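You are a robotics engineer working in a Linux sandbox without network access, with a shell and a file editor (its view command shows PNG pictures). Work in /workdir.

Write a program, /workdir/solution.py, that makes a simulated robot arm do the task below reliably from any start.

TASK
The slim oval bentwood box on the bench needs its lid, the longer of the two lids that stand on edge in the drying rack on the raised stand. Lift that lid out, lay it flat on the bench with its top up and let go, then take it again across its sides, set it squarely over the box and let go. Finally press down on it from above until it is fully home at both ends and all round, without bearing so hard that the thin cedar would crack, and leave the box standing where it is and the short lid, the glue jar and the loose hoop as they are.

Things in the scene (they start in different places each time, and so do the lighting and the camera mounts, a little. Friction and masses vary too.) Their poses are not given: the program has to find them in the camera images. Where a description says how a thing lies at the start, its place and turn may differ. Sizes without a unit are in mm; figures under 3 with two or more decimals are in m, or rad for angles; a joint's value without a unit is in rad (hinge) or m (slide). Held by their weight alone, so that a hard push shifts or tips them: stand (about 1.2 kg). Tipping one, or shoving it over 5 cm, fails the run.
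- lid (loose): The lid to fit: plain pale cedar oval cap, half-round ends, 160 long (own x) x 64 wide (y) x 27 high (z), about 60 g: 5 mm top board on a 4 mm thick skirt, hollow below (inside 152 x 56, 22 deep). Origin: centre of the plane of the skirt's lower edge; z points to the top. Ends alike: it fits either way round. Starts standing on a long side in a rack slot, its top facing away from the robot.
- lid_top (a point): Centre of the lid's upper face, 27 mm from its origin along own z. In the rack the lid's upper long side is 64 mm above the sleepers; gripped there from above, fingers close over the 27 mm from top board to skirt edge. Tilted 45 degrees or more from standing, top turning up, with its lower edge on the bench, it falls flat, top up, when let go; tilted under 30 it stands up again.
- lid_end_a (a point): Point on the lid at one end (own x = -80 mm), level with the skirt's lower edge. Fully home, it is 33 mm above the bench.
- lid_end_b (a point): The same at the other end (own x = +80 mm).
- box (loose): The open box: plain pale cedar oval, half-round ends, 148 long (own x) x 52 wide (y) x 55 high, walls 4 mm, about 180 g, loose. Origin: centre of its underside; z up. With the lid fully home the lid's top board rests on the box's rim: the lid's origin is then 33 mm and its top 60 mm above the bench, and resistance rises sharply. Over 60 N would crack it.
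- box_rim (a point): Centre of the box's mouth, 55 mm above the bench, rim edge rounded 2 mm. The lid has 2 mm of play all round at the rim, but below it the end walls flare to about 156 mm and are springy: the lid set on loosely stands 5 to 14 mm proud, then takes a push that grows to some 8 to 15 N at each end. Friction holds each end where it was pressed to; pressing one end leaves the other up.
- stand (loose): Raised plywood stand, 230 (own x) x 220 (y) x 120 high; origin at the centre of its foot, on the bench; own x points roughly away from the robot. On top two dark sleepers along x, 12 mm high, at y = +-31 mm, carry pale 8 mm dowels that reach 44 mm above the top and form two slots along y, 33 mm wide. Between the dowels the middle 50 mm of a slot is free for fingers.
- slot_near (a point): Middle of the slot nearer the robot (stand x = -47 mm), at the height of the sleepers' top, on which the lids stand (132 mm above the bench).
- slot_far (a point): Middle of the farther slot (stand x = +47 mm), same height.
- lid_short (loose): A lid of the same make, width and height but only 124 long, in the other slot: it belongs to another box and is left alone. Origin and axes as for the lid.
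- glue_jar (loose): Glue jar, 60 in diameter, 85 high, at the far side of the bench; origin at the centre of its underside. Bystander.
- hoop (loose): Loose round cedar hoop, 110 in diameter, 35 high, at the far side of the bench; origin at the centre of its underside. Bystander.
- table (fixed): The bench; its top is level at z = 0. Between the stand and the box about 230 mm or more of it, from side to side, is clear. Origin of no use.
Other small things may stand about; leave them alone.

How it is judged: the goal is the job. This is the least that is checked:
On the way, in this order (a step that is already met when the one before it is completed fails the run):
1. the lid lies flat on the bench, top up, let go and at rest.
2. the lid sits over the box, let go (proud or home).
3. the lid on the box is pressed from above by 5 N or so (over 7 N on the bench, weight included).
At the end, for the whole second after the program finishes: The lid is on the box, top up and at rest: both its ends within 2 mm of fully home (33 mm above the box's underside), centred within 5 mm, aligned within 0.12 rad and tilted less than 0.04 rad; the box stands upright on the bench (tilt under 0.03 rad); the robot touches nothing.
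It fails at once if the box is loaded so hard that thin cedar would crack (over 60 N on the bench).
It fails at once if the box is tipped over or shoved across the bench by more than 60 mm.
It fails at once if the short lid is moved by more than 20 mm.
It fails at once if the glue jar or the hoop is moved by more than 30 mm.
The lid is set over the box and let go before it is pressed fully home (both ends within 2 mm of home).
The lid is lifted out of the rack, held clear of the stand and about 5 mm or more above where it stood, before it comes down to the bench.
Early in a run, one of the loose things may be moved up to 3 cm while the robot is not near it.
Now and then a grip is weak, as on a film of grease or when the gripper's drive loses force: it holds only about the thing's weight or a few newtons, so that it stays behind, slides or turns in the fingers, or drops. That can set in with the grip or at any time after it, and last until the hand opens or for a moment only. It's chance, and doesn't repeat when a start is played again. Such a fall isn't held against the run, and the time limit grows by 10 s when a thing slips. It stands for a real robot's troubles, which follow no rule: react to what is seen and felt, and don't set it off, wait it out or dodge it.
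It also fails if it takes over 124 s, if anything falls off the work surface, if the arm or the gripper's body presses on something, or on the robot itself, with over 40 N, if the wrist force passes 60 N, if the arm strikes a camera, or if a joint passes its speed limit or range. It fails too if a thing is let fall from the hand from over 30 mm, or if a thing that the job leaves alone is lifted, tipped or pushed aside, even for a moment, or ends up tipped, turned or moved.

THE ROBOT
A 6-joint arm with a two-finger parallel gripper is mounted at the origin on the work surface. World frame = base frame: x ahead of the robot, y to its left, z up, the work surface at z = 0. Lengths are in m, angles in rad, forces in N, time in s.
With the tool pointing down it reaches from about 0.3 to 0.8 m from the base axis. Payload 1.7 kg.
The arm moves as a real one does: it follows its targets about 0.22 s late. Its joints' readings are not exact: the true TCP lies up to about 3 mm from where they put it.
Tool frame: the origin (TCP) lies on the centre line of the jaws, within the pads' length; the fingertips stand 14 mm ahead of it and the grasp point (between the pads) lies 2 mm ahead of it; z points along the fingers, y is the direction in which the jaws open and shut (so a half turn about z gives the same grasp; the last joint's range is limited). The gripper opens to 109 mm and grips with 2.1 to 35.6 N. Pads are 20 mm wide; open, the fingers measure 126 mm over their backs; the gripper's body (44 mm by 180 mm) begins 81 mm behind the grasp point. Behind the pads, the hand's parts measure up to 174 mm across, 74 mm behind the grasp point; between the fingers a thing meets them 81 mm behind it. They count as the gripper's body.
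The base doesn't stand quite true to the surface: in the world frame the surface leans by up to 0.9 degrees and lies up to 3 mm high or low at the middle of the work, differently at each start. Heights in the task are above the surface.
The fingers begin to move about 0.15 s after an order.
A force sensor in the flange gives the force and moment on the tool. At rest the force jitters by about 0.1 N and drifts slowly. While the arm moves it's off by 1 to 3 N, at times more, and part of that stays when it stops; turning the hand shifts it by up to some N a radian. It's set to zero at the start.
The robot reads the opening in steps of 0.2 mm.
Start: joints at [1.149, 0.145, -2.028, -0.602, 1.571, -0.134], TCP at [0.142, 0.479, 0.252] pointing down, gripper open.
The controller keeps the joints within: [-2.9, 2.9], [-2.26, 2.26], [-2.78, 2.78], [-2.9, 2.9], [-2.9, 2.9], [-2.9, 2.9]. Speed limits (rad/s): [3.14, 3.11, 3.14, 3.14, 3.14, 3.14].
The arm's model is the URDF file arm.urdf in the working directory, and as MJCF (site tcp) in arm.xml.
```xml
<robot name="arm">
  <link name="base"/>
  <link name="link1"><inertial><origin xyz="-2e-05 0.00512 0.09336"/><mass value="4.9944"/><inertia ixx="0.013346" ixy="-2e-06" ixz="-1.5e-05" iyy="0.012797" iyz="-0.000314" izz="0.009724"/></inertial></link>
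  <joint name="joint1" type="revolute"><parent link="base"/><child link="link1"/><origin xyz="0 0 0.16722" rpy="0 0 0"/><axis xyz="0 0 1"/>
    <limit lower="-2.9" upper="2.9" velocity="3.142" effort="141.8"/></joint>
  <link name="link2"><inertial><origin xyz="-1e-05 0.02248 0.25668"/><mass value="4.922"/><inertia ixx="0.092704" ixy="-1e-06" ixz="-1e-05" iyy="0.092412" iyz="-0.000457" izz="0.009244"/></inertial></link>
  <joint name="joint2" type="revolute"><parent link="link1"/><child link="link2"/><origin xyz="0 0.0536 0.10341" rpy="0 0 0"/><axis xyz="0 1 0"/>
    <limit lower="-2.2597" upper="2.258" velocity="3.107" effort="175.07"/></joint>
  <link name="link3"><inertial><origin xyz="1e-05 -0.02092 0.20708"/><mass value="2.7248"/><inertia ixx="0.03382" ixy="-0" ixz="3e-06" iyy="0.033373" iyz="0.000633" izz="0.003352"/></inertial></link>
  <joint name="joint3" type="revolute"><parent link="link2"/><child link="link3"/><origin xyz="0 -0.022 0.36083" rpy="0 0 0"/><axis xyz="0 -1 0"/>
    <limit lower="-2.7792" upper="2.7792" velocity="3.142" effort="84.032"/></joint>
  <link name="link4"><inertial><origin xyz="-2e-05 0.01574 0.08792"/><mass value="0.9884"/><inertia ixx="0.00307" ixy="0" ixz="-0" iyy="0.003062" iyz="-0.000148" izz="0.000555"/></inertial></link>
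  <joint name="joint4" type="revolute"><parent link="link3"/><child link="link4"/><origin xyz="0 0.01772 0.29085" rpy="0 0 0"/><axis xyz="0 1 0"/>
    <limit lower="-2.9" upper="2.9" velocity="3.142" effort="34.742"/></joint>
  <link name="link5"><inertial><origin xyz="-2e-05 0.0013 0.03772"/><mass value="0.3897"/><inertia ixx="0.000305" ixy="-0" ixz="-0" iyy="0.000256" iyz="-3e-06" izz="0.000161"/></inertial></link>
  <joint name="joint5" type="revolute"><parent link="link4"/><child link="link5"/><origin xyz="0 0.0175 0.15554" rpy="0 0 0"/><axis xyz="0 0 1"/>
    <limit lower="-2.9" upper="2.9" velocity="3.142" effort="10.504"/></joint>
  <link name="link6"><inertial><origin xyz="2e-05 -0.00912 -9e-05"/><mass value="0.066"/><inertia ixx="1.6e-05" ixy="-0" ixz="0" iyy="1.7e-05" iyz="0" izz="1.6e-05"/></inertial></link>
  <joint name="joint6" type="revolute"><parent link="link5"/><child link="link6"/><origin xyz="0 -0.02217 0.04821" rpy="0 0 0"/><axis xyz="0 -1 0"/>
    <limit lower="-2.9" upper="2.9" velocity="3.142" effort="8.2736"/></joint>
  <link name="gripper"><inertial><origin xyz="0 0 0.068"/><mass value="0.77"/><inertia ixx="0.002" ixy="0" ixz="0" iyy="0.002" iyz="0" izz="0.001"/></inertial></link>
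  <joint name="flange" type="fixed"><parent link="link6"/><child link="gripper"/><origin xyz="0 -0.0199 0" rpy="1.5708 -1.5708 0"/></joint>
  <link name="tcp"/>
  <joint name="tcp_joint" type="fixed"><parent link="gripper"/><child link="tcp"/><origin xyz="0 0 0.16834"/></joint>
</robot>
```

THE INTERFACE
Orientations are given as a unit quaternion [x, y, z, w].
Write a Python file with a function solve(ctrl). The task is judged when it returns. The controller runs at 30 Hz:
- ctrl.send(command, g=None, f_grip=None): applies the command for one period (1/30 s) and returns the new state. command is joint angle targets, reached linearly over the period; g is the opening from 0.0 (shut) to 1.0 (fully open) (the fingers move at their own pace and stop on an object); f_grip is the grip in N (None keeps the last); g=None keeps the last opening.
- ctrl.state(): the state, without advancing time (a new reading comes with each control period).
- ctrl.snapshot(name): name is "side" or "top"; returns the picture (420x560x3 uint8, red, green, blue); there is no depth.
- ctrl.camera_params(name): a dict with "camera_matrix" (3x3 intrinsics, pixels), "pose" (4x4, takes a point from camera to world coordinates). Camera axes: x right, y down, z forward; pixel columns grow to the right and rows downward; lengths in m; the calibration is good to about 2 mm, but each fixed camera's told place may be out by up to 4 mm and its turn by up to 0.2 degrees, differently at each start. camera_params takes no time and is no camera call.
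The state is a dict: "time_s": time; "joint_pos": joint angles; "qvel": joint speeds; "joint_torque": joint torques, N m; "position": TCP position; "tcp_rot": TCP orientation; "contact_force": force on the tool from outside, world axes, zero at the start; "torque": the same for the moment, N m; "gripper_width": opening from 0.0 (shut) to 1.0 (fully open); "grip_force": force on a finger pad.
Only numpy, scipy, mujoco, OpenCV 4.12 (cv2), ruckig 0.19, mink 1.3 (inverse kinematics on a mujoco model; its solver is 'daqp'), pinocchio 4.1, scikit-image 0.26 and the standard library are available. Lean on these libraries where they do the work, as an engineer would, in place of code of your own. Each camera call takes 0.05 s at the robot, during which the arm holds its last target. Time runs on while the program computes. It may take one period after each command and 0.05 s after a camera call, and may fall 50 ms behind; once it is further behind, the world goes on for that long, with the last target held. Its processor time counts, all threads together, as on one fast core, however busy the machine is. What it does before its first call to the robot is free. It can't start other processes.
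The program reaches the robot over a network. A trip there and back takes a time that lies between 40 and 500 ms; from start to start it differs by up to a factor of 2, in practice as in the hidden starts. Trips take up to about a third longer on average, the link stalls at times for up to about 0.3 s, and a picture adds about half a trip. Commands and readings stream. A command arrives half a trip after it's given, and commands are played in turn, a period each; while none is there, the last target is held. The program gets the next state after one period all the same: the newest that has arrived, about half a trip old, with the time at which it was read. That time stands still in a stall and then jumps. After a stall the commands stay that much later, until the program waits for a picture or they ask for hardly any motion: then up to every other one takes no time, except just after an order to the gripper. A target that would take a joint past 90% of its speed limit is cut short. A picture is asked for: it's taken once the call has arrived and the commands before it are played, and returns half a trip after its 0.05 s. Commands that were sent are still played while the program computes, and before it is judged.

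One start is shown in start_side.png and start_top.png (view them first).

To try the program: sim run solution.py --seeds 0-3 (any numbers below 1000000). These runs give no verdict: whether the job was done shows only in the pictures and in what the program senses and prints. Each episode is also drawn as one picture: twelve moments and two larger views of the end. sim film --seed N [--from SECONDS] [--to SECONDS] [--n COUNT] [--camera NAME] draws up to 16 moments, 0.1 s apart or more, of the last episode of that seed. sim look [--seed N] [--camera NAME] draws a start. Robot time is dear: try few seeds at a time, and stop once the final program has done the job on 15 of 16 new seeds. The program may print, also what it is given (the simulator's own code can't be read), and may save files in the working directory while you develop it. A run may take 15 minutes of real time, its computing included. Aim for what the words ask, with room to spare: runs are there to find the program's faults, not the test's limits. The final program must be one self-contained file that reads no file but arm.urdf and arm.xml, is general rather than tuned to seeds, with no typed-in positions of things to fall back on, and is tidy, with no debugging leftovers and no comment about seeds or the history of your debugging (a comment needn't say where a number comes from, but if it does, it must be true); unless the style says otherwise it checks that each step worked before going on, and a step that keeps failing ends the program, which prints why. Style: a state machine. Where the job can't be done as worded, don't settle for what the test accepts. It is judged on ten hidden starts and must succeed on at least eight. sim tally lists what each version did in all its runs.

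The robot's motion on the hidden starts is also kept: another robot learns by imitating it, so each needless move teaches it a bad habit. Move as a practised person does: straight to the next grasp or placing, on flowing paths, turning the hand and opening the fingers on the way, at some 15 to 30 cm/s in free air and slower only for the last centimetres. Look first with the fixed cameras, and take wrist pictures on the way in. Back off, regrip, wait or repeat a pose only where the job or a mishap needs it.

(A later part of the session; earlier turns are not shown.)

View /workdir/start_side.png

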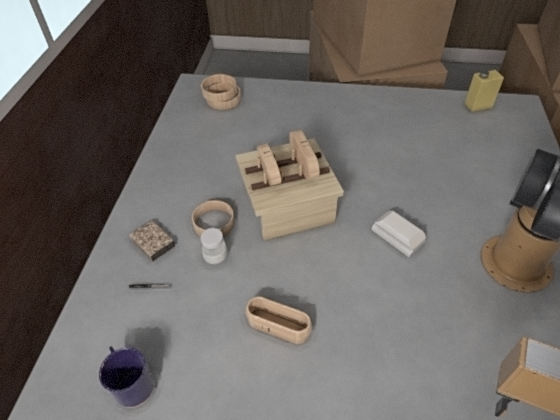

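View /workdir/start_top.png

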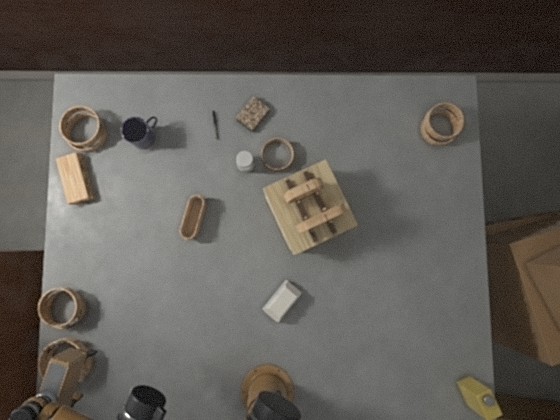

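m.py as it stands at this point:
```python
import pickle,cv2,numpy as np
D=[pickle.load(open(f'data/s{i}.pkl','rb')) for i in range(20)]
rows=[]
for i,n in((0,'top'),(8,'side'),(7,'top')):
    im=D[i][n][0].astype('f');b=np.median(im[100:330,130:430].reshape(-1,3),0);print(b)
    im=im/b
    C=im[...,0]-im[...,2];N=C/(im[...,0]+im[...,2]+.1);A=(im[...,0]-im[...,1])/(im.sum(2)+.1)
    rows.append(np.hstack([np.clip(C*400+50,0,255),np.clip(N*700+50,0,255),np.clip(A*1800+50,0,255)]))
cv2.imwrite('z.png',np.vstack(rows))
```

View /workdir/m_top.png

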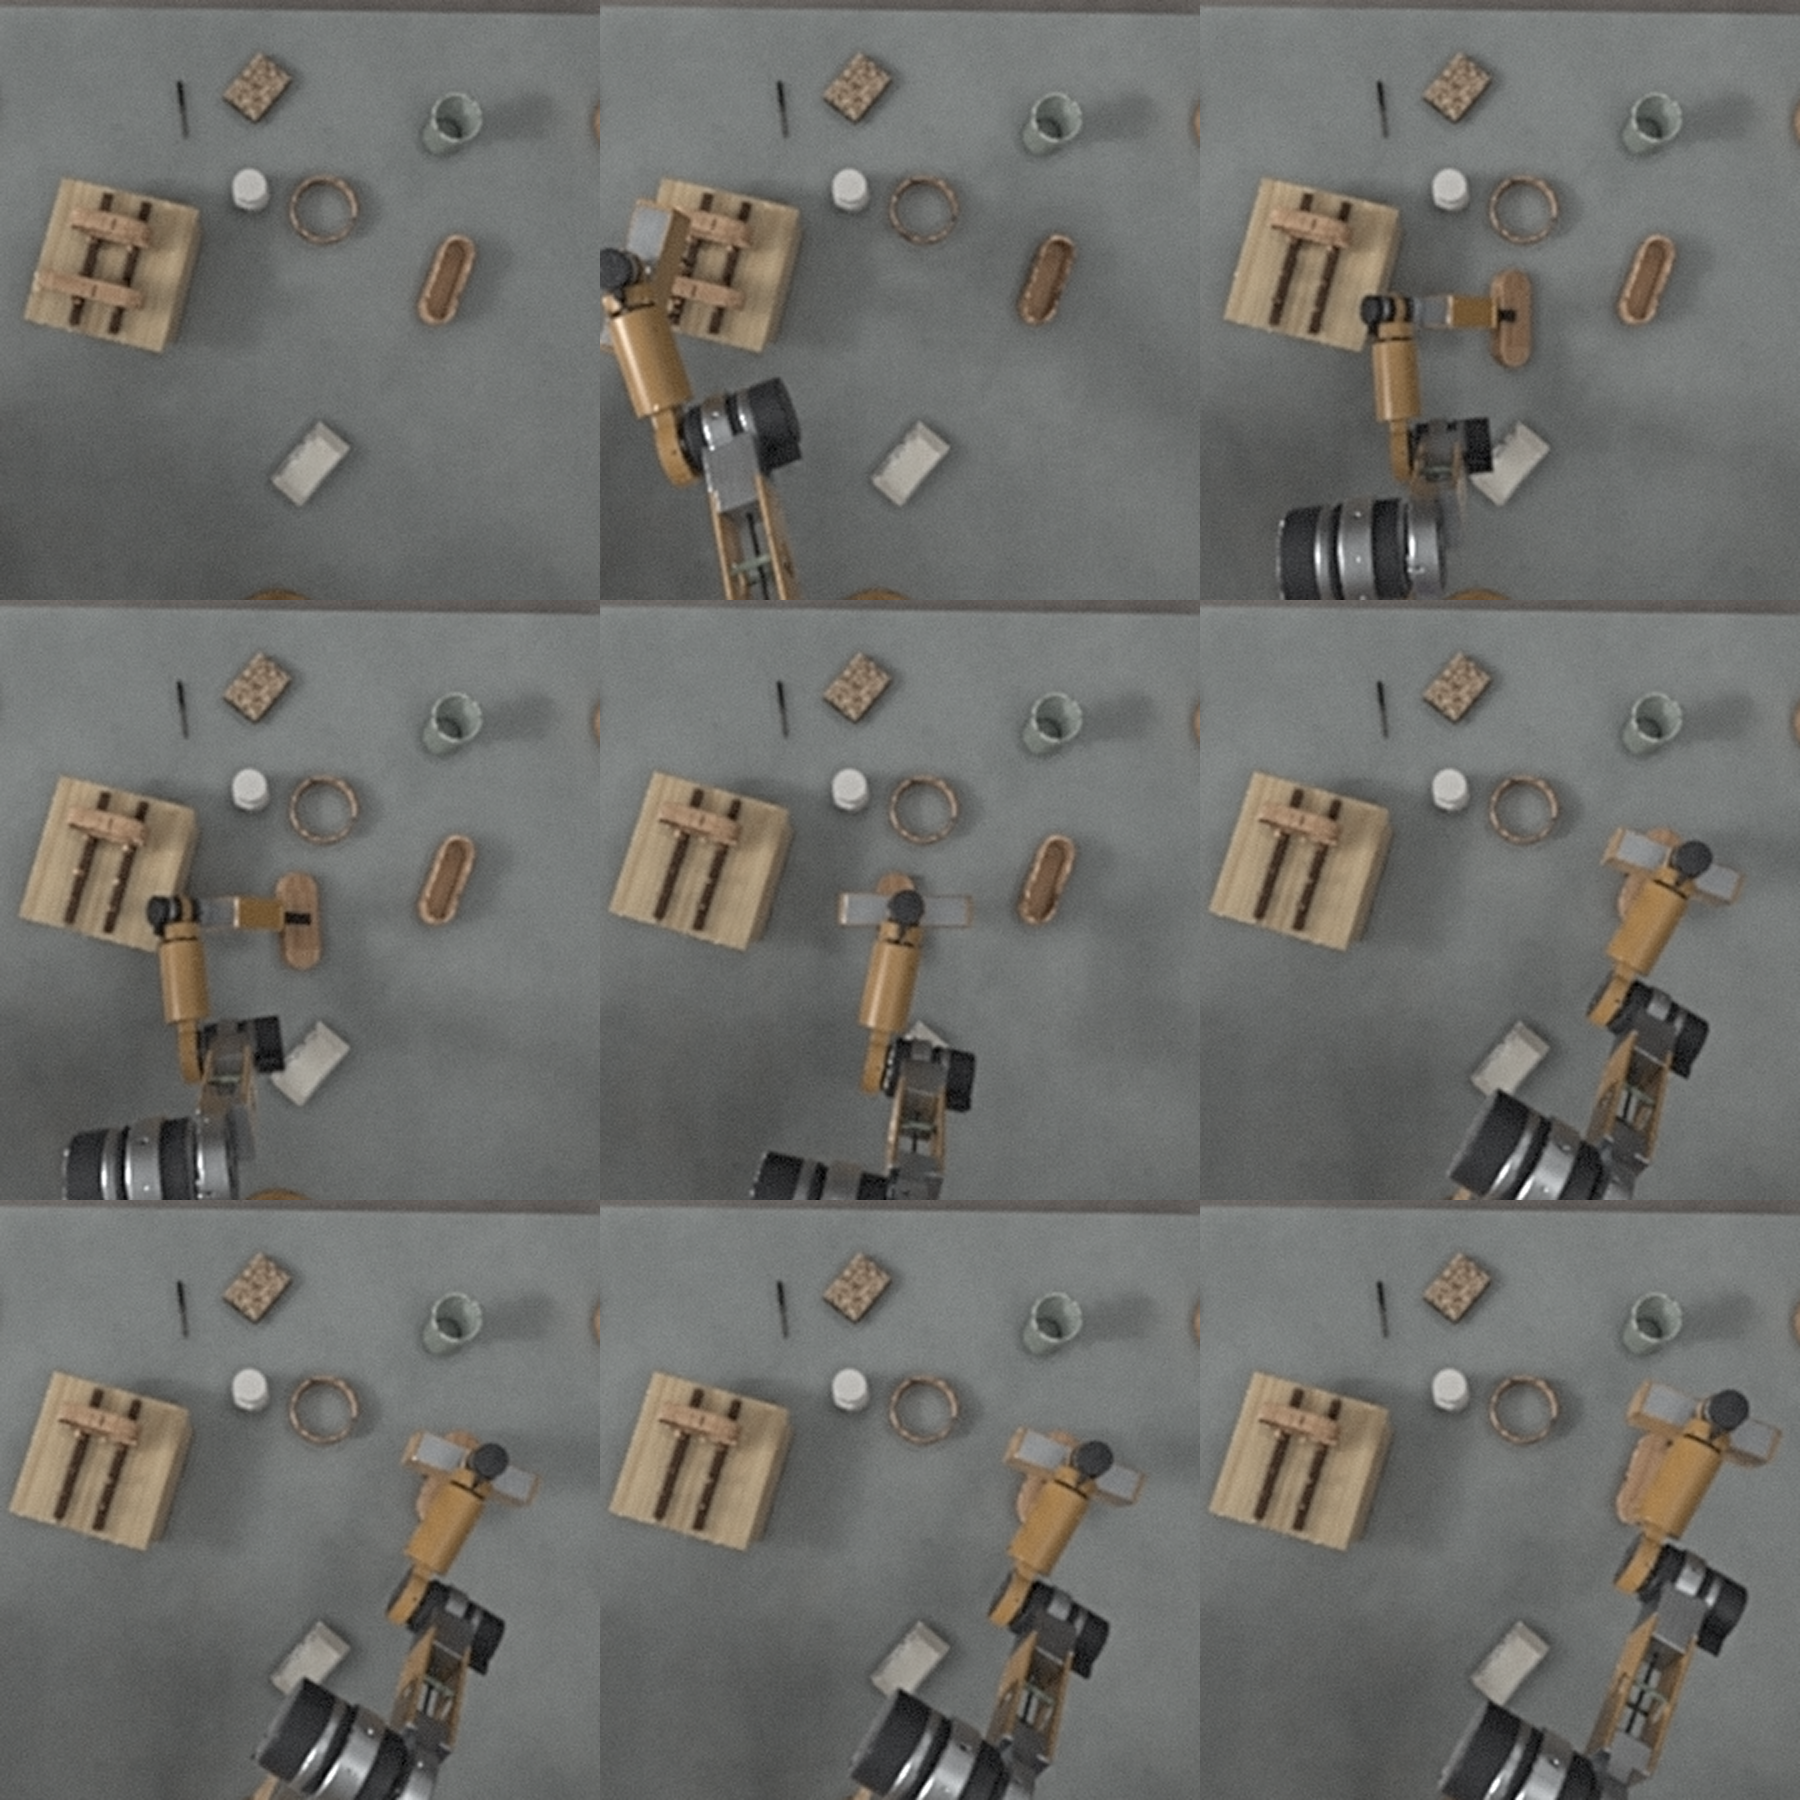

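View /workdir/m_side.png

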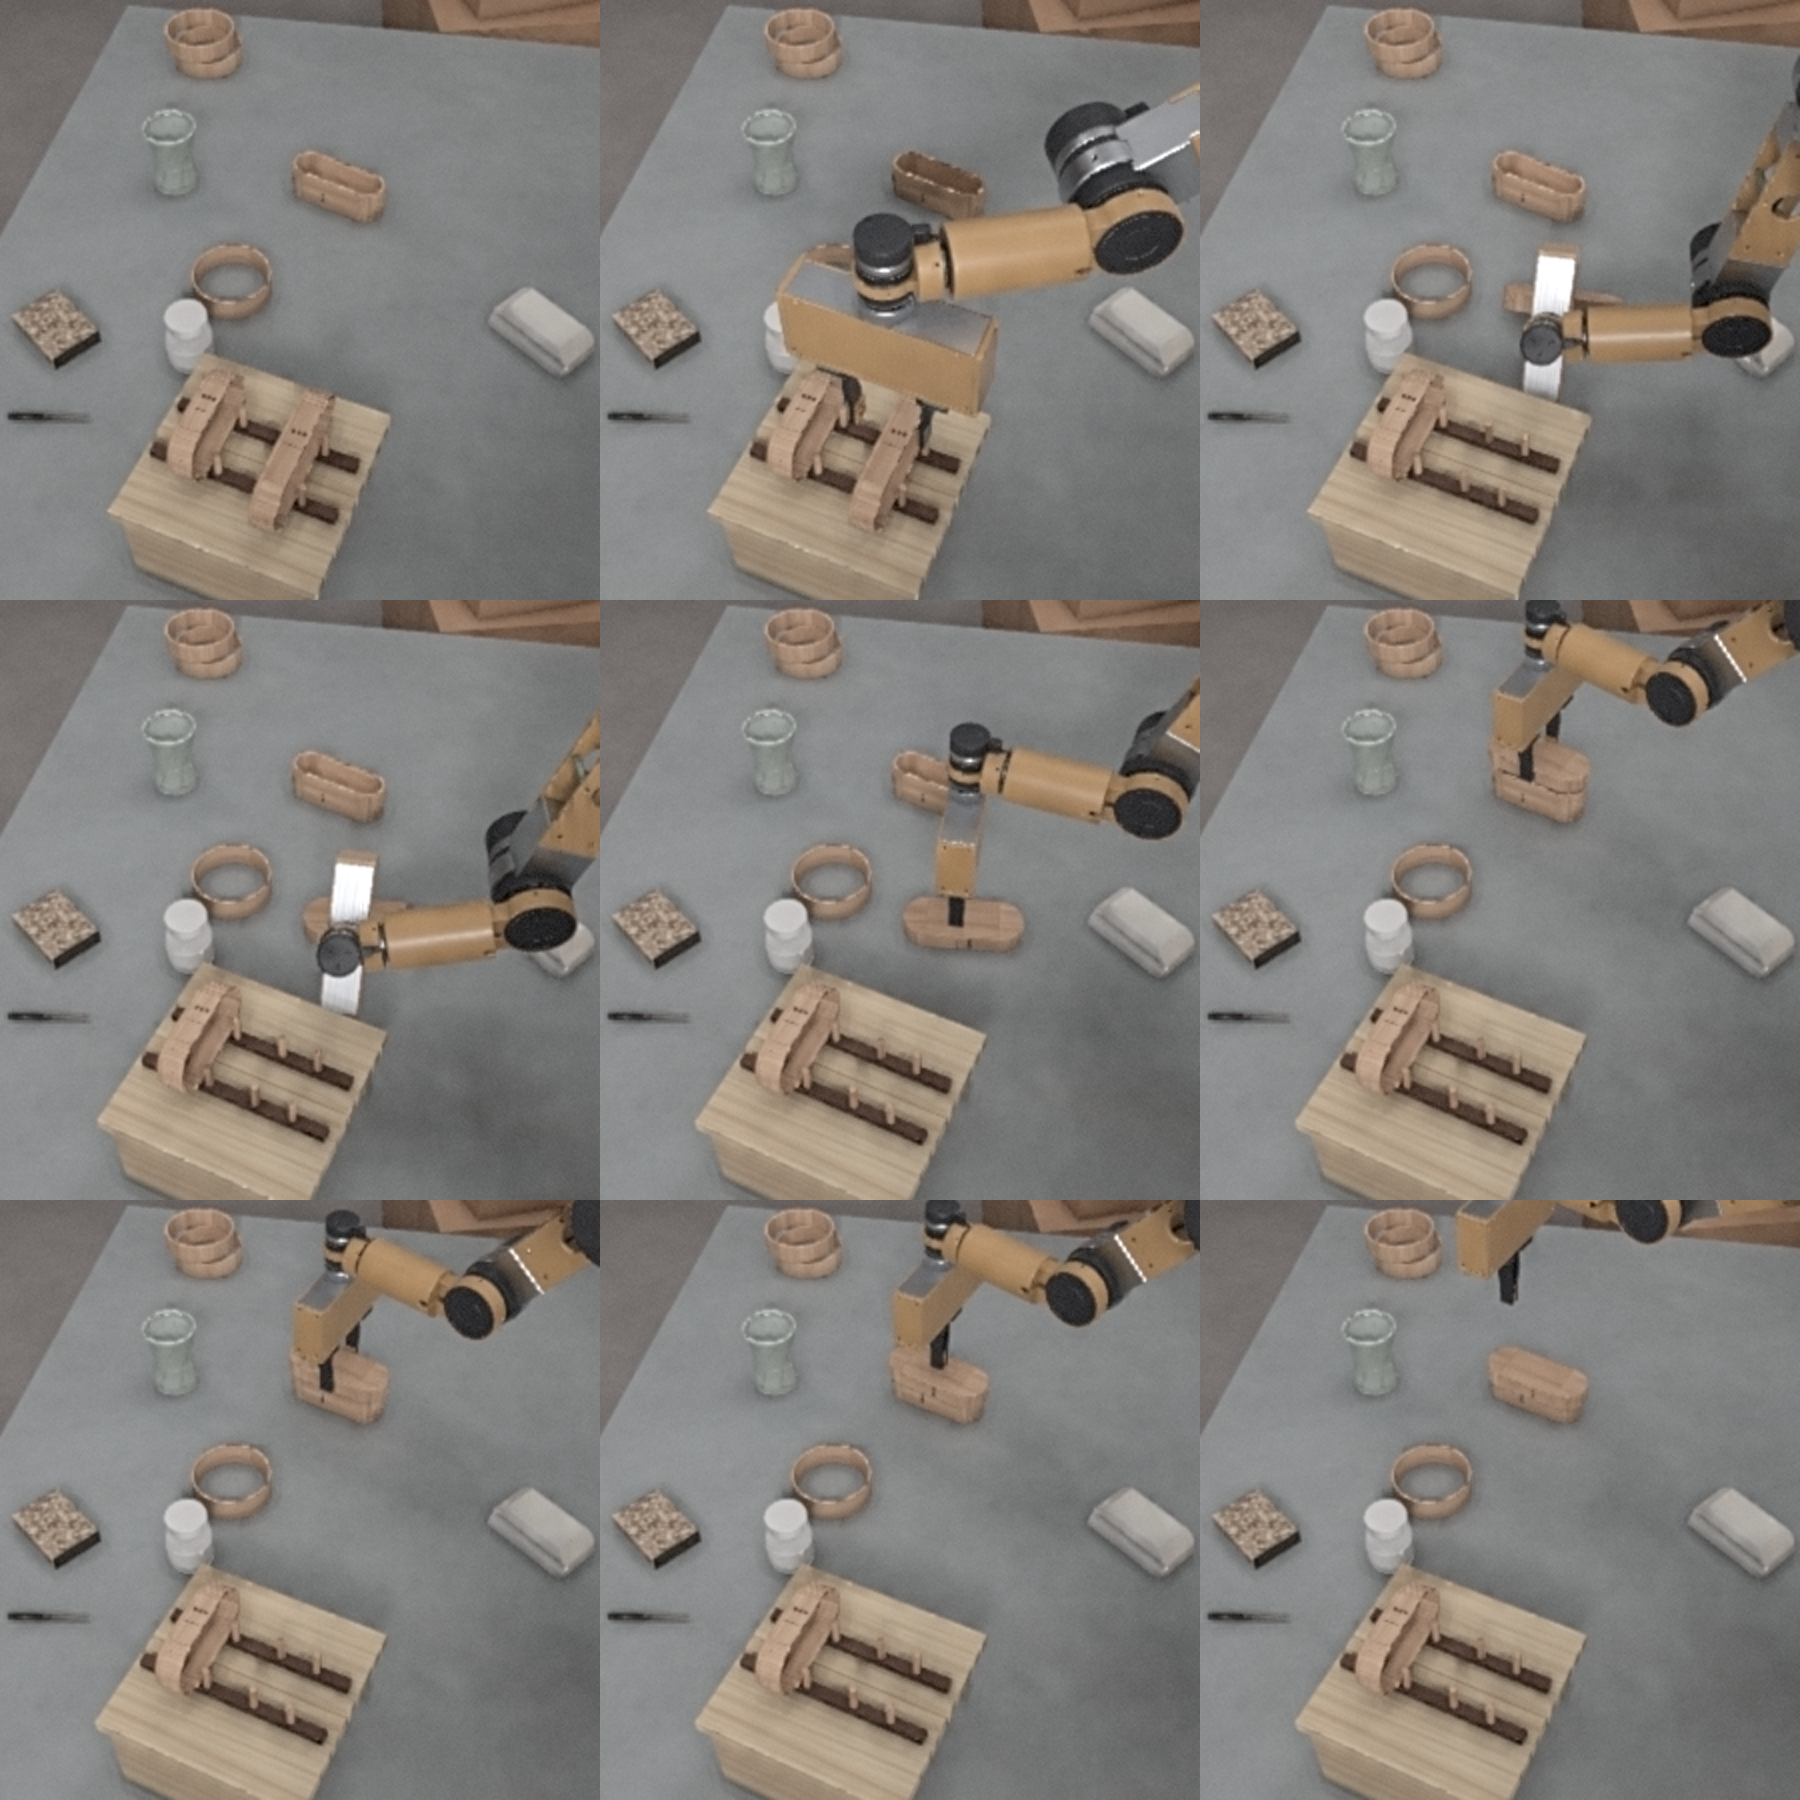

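```bash
cd /workdir; cat > t3.py <<'E'
exec(open('vis.py').read());exec(open('mot.py').read())
import pickle
np.set_printoptions(precision=2,suppress=True,linewidth=200)
log,pics=pickle.load(open('ex.pkl','rb'));K=Kinematics()
for i in (315,955,1283):
    p,s=log[i];q=K.inverse(p,s['joint_pos']);J=np.zeros((6,6));K.forward(q);mujoco.mj_comPos(K.m,K.d);mujoco.mj_jacSite(K.m,K.d,J[:3],J[3:],0)
    j={315:270,955:820,1283:1180}[i]
    F=s['contact_force']-np.mean([log[k][1]['contact_force'] for k in range(j-8,j)],0)
    print(F,J[:3].T@F,(s['joint_pos']-q)*1e3,J[:3].T@F/(s['joint_pos']-q),J[2])
for k in(0,2,4):
    V=View(*pics[k][0]['top']);b=find_ovals(V,.04,.155,.06)[0];print(moved(b,fit(BOX_MODEL,[(V,b)])[0])[:2,3]*1e3)
V=View(*pics[0][0]['side']);b=moved(b,fit(BOX_MODEL,[(V,b)])[0])
for k in (0,2,3,5,6,7,8):
    V=View(*pics[k][0]['side'])
    u=V.project(b[:3,3]+[0,0,.022]);
    if k>=5: V.hidden[:int(u[1]),:]=1
    print(k,fit(BOX_MODEL,[(V,b)])[0][[0,1,5]]*1e3)
D=[pickle.load(open(f'data/s{i}.pkl','rb')) for i in range(20)]
tiles=[]
for d in D:
    V={n:View(d[n][0],d[n+'_p']) for n in('top','side')};top=V['top']
    o=[]
    for M,G,z in((STAND_MODEL,find_stand(top),.125),(BOX_MODEL,find_ovals(top,.04,.155,.06)[0],.03)):
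        P=[];sl=[]
        for n in V:
            G=moved(G,fit(M,[(V[n],G)])[0]);P.append(G[:2,3]);sl.append((G[:2,3]-V[n].eye[:2])/(z-V[n].eye[2]))
        a=sl[0]-sl[1];dz=a@(P[1]-P[0])/(a@a);o+=[P[0][1],dz]
    print(np.array([o[0],o[1]*1e3,o[3]*1e3,(o[1]-o[3])*1e3]))
    L=cv2.GaussianBlur(top.luma,(0,0),1)
    def bg(c,s,o): return (cv2.resize(cv2.medianBlur(np.clip(c[::4,::4]*s+o,0,255).astype('u1'),21),c.shape[::-1]).astype('f')+.5-o)/s
    rel=L/bg(L,100,0)
    w=top.warm/(L+.3);p=top.pink/(L+.3)
    col=np.hypot(w-bg(w,1000,128),p-bg(p,1000,128))
    m=(col>.03)|(rel>1.3)|(rel<.4)
    im=d['top'][0].copy();im[m,1]=255;tiles.append(im[70:400,90:450])
cv2.imwrite('z.png',np.vstack([np.hstack(tiles[k*5:k*5+5]) for k in range(4)])[...,::-1])
E
python t3.py
```

View /workdir/z.png

```text
[-4.04  1.43 17.98] [ 0.64 -8.53  2.57 -2.65 -2.5  -0.  ] [ 0.02 -3.28  1.93 -5.19 -8.86 -0.06] [32842.42  2599.65  1334.43   510.88   282.22     0.04] [ 0.   -0.52  0.24 -0.18 -0.16  0.  ]
[-6.12  3.27 27.46] [  0.26 -15.09   6.46  -4.14  -0.07  -0.  ] [ 0.   -5.43  1.38 -7.75  0.07 -0.  ] [141498.99   2776.93   4691.66    533.63  -1057.21      1.74] [-0.   -0.6   0.35 -0.2  -0.    0.  ]
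[-5.76  3.35 24.79] [  0.51 -16.02   7.41  -3.65   0.02  -0.  ] [ 0.01 -5.69  1.61 -6.72 -0.17 -0.01] [33906.61  2818.06  4610.89   542.85  -107.07     0.39] [-0.   -0.7   0.41 -0.2  -0.    0.  ]
[ 595.77 -273.36]
[ 595.59 -273.11]
[ 595.81 -272.77]
0 [-0.02  0.01  0.16]
2 [0.01 0.33 0.21]
3 [ 0.05  0.31 -0.61]
5 [0.15 0.37 2.09]
6 [0.51 2.06 0.38]
7 [ 0.68  1.98 -1.59]
8 [1.68 2.03 7.2 ]
[ 0.27  2.8  -5.57  8.38]
[ 0.18  5.04  5.61 -0.56]
[ 0.37  1.45 -4.83  6.27]
[-0.25 -8.32 -6.33 -1.99]
[0.35 2.76 2.55 0.22]
[-0.31 -4.18  0.82 -5.  ]
[ 0.25  0.26 -0.72  0.98]
[-0.29 -3.89 -0.83 -3.06]
[ 0.16  3.29  5.85 -2.57]
[ -0.25  -7.9  -10.8    2.9 ]
[ 0.17  0.23 -2.87  3.1 ]
[ 0.24 -5.28  0.18 -5.47]
[-0.18  9.02  4.54  4.48]
[-0.18  2.3   8.04 -5.74]
[-0.17  4.51  0.22  4.29]
[ 0.27 -1.25 -6.78  5.54]
[-0.17  4.41  0.59  3.82]
[ 0.37 10.41  2.25  8.16]
[-0.15 -3.41 -4.25  0.83]
[-0.3   1.93  7.51 -5.58]
```

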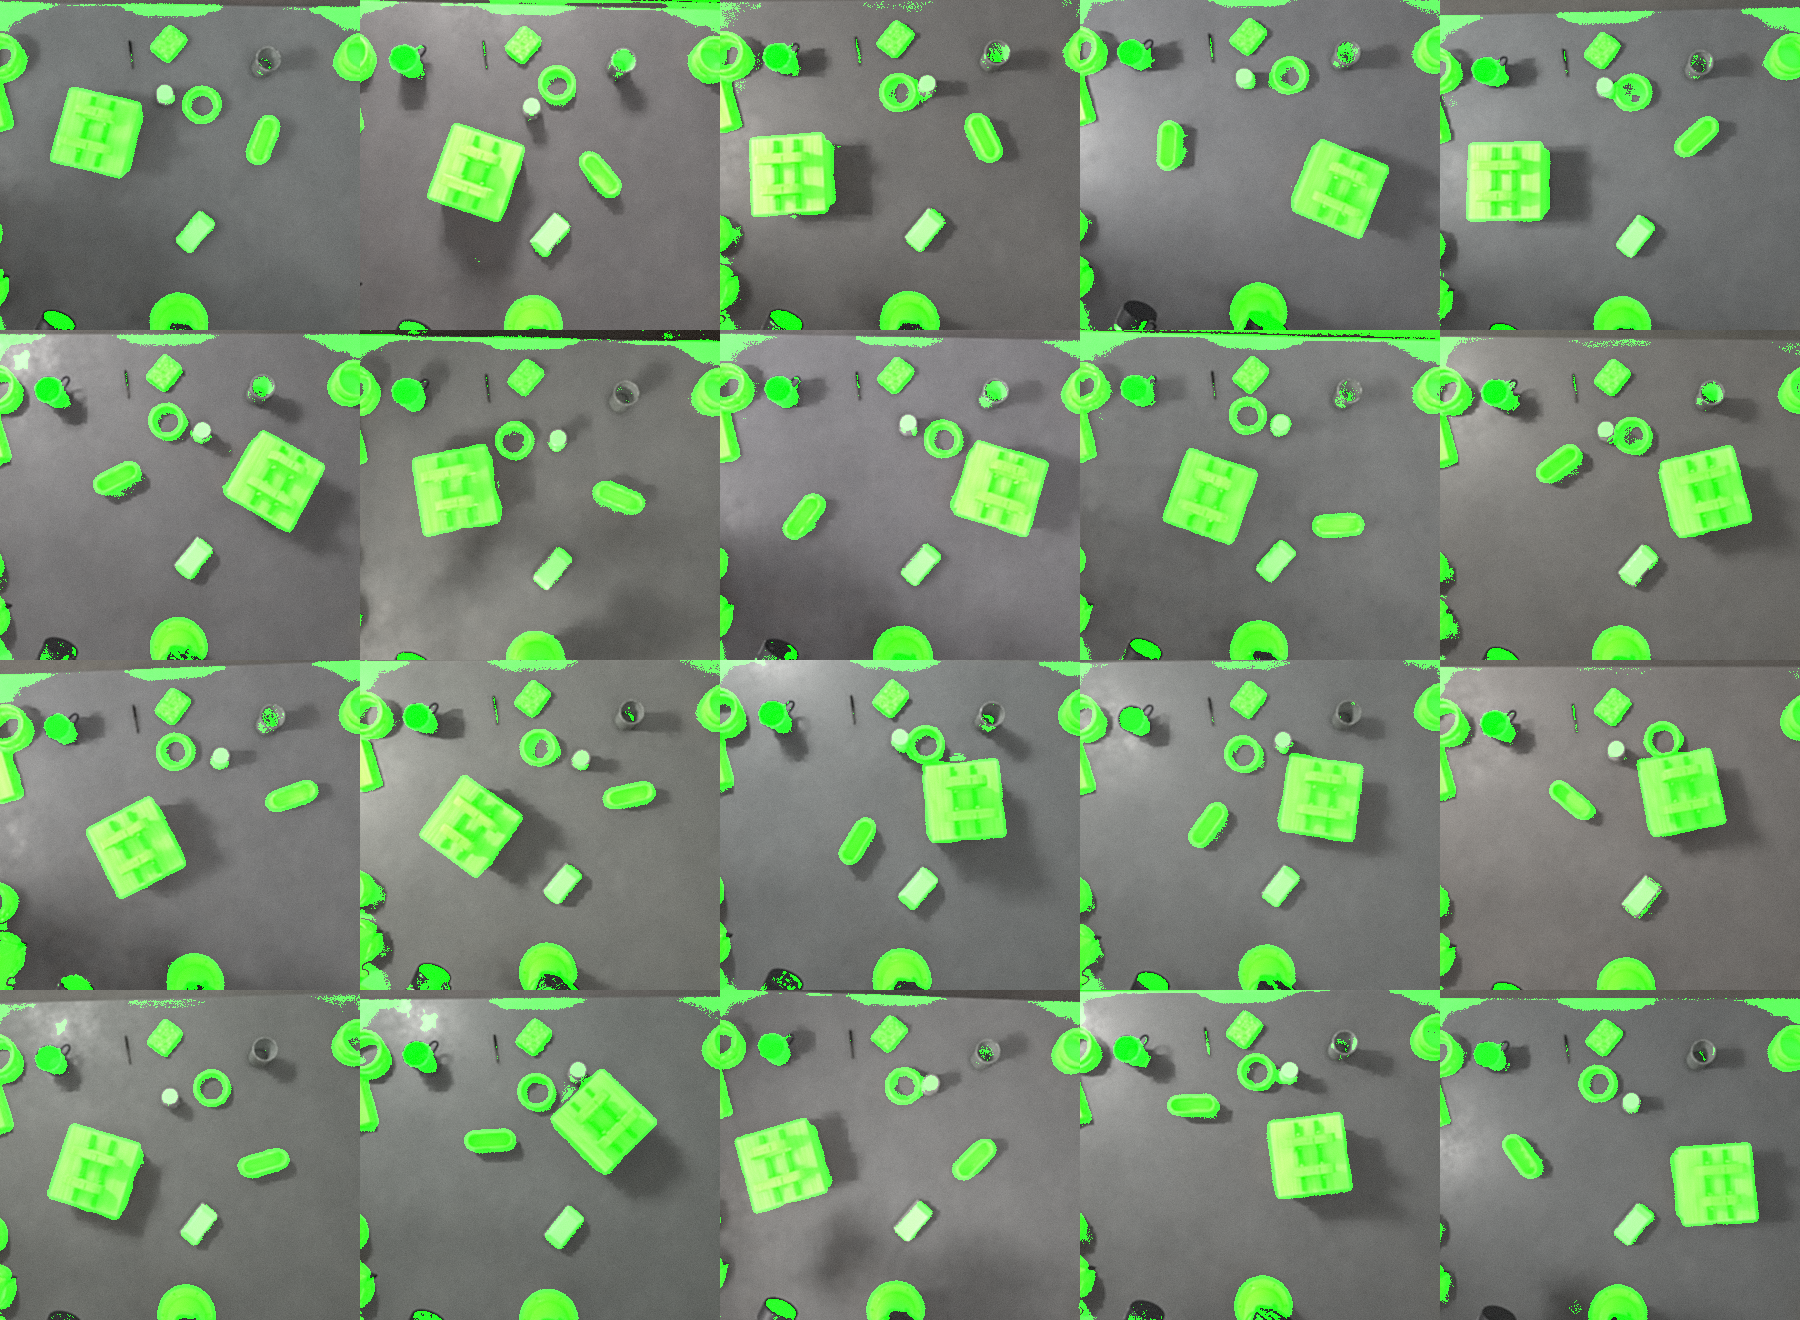

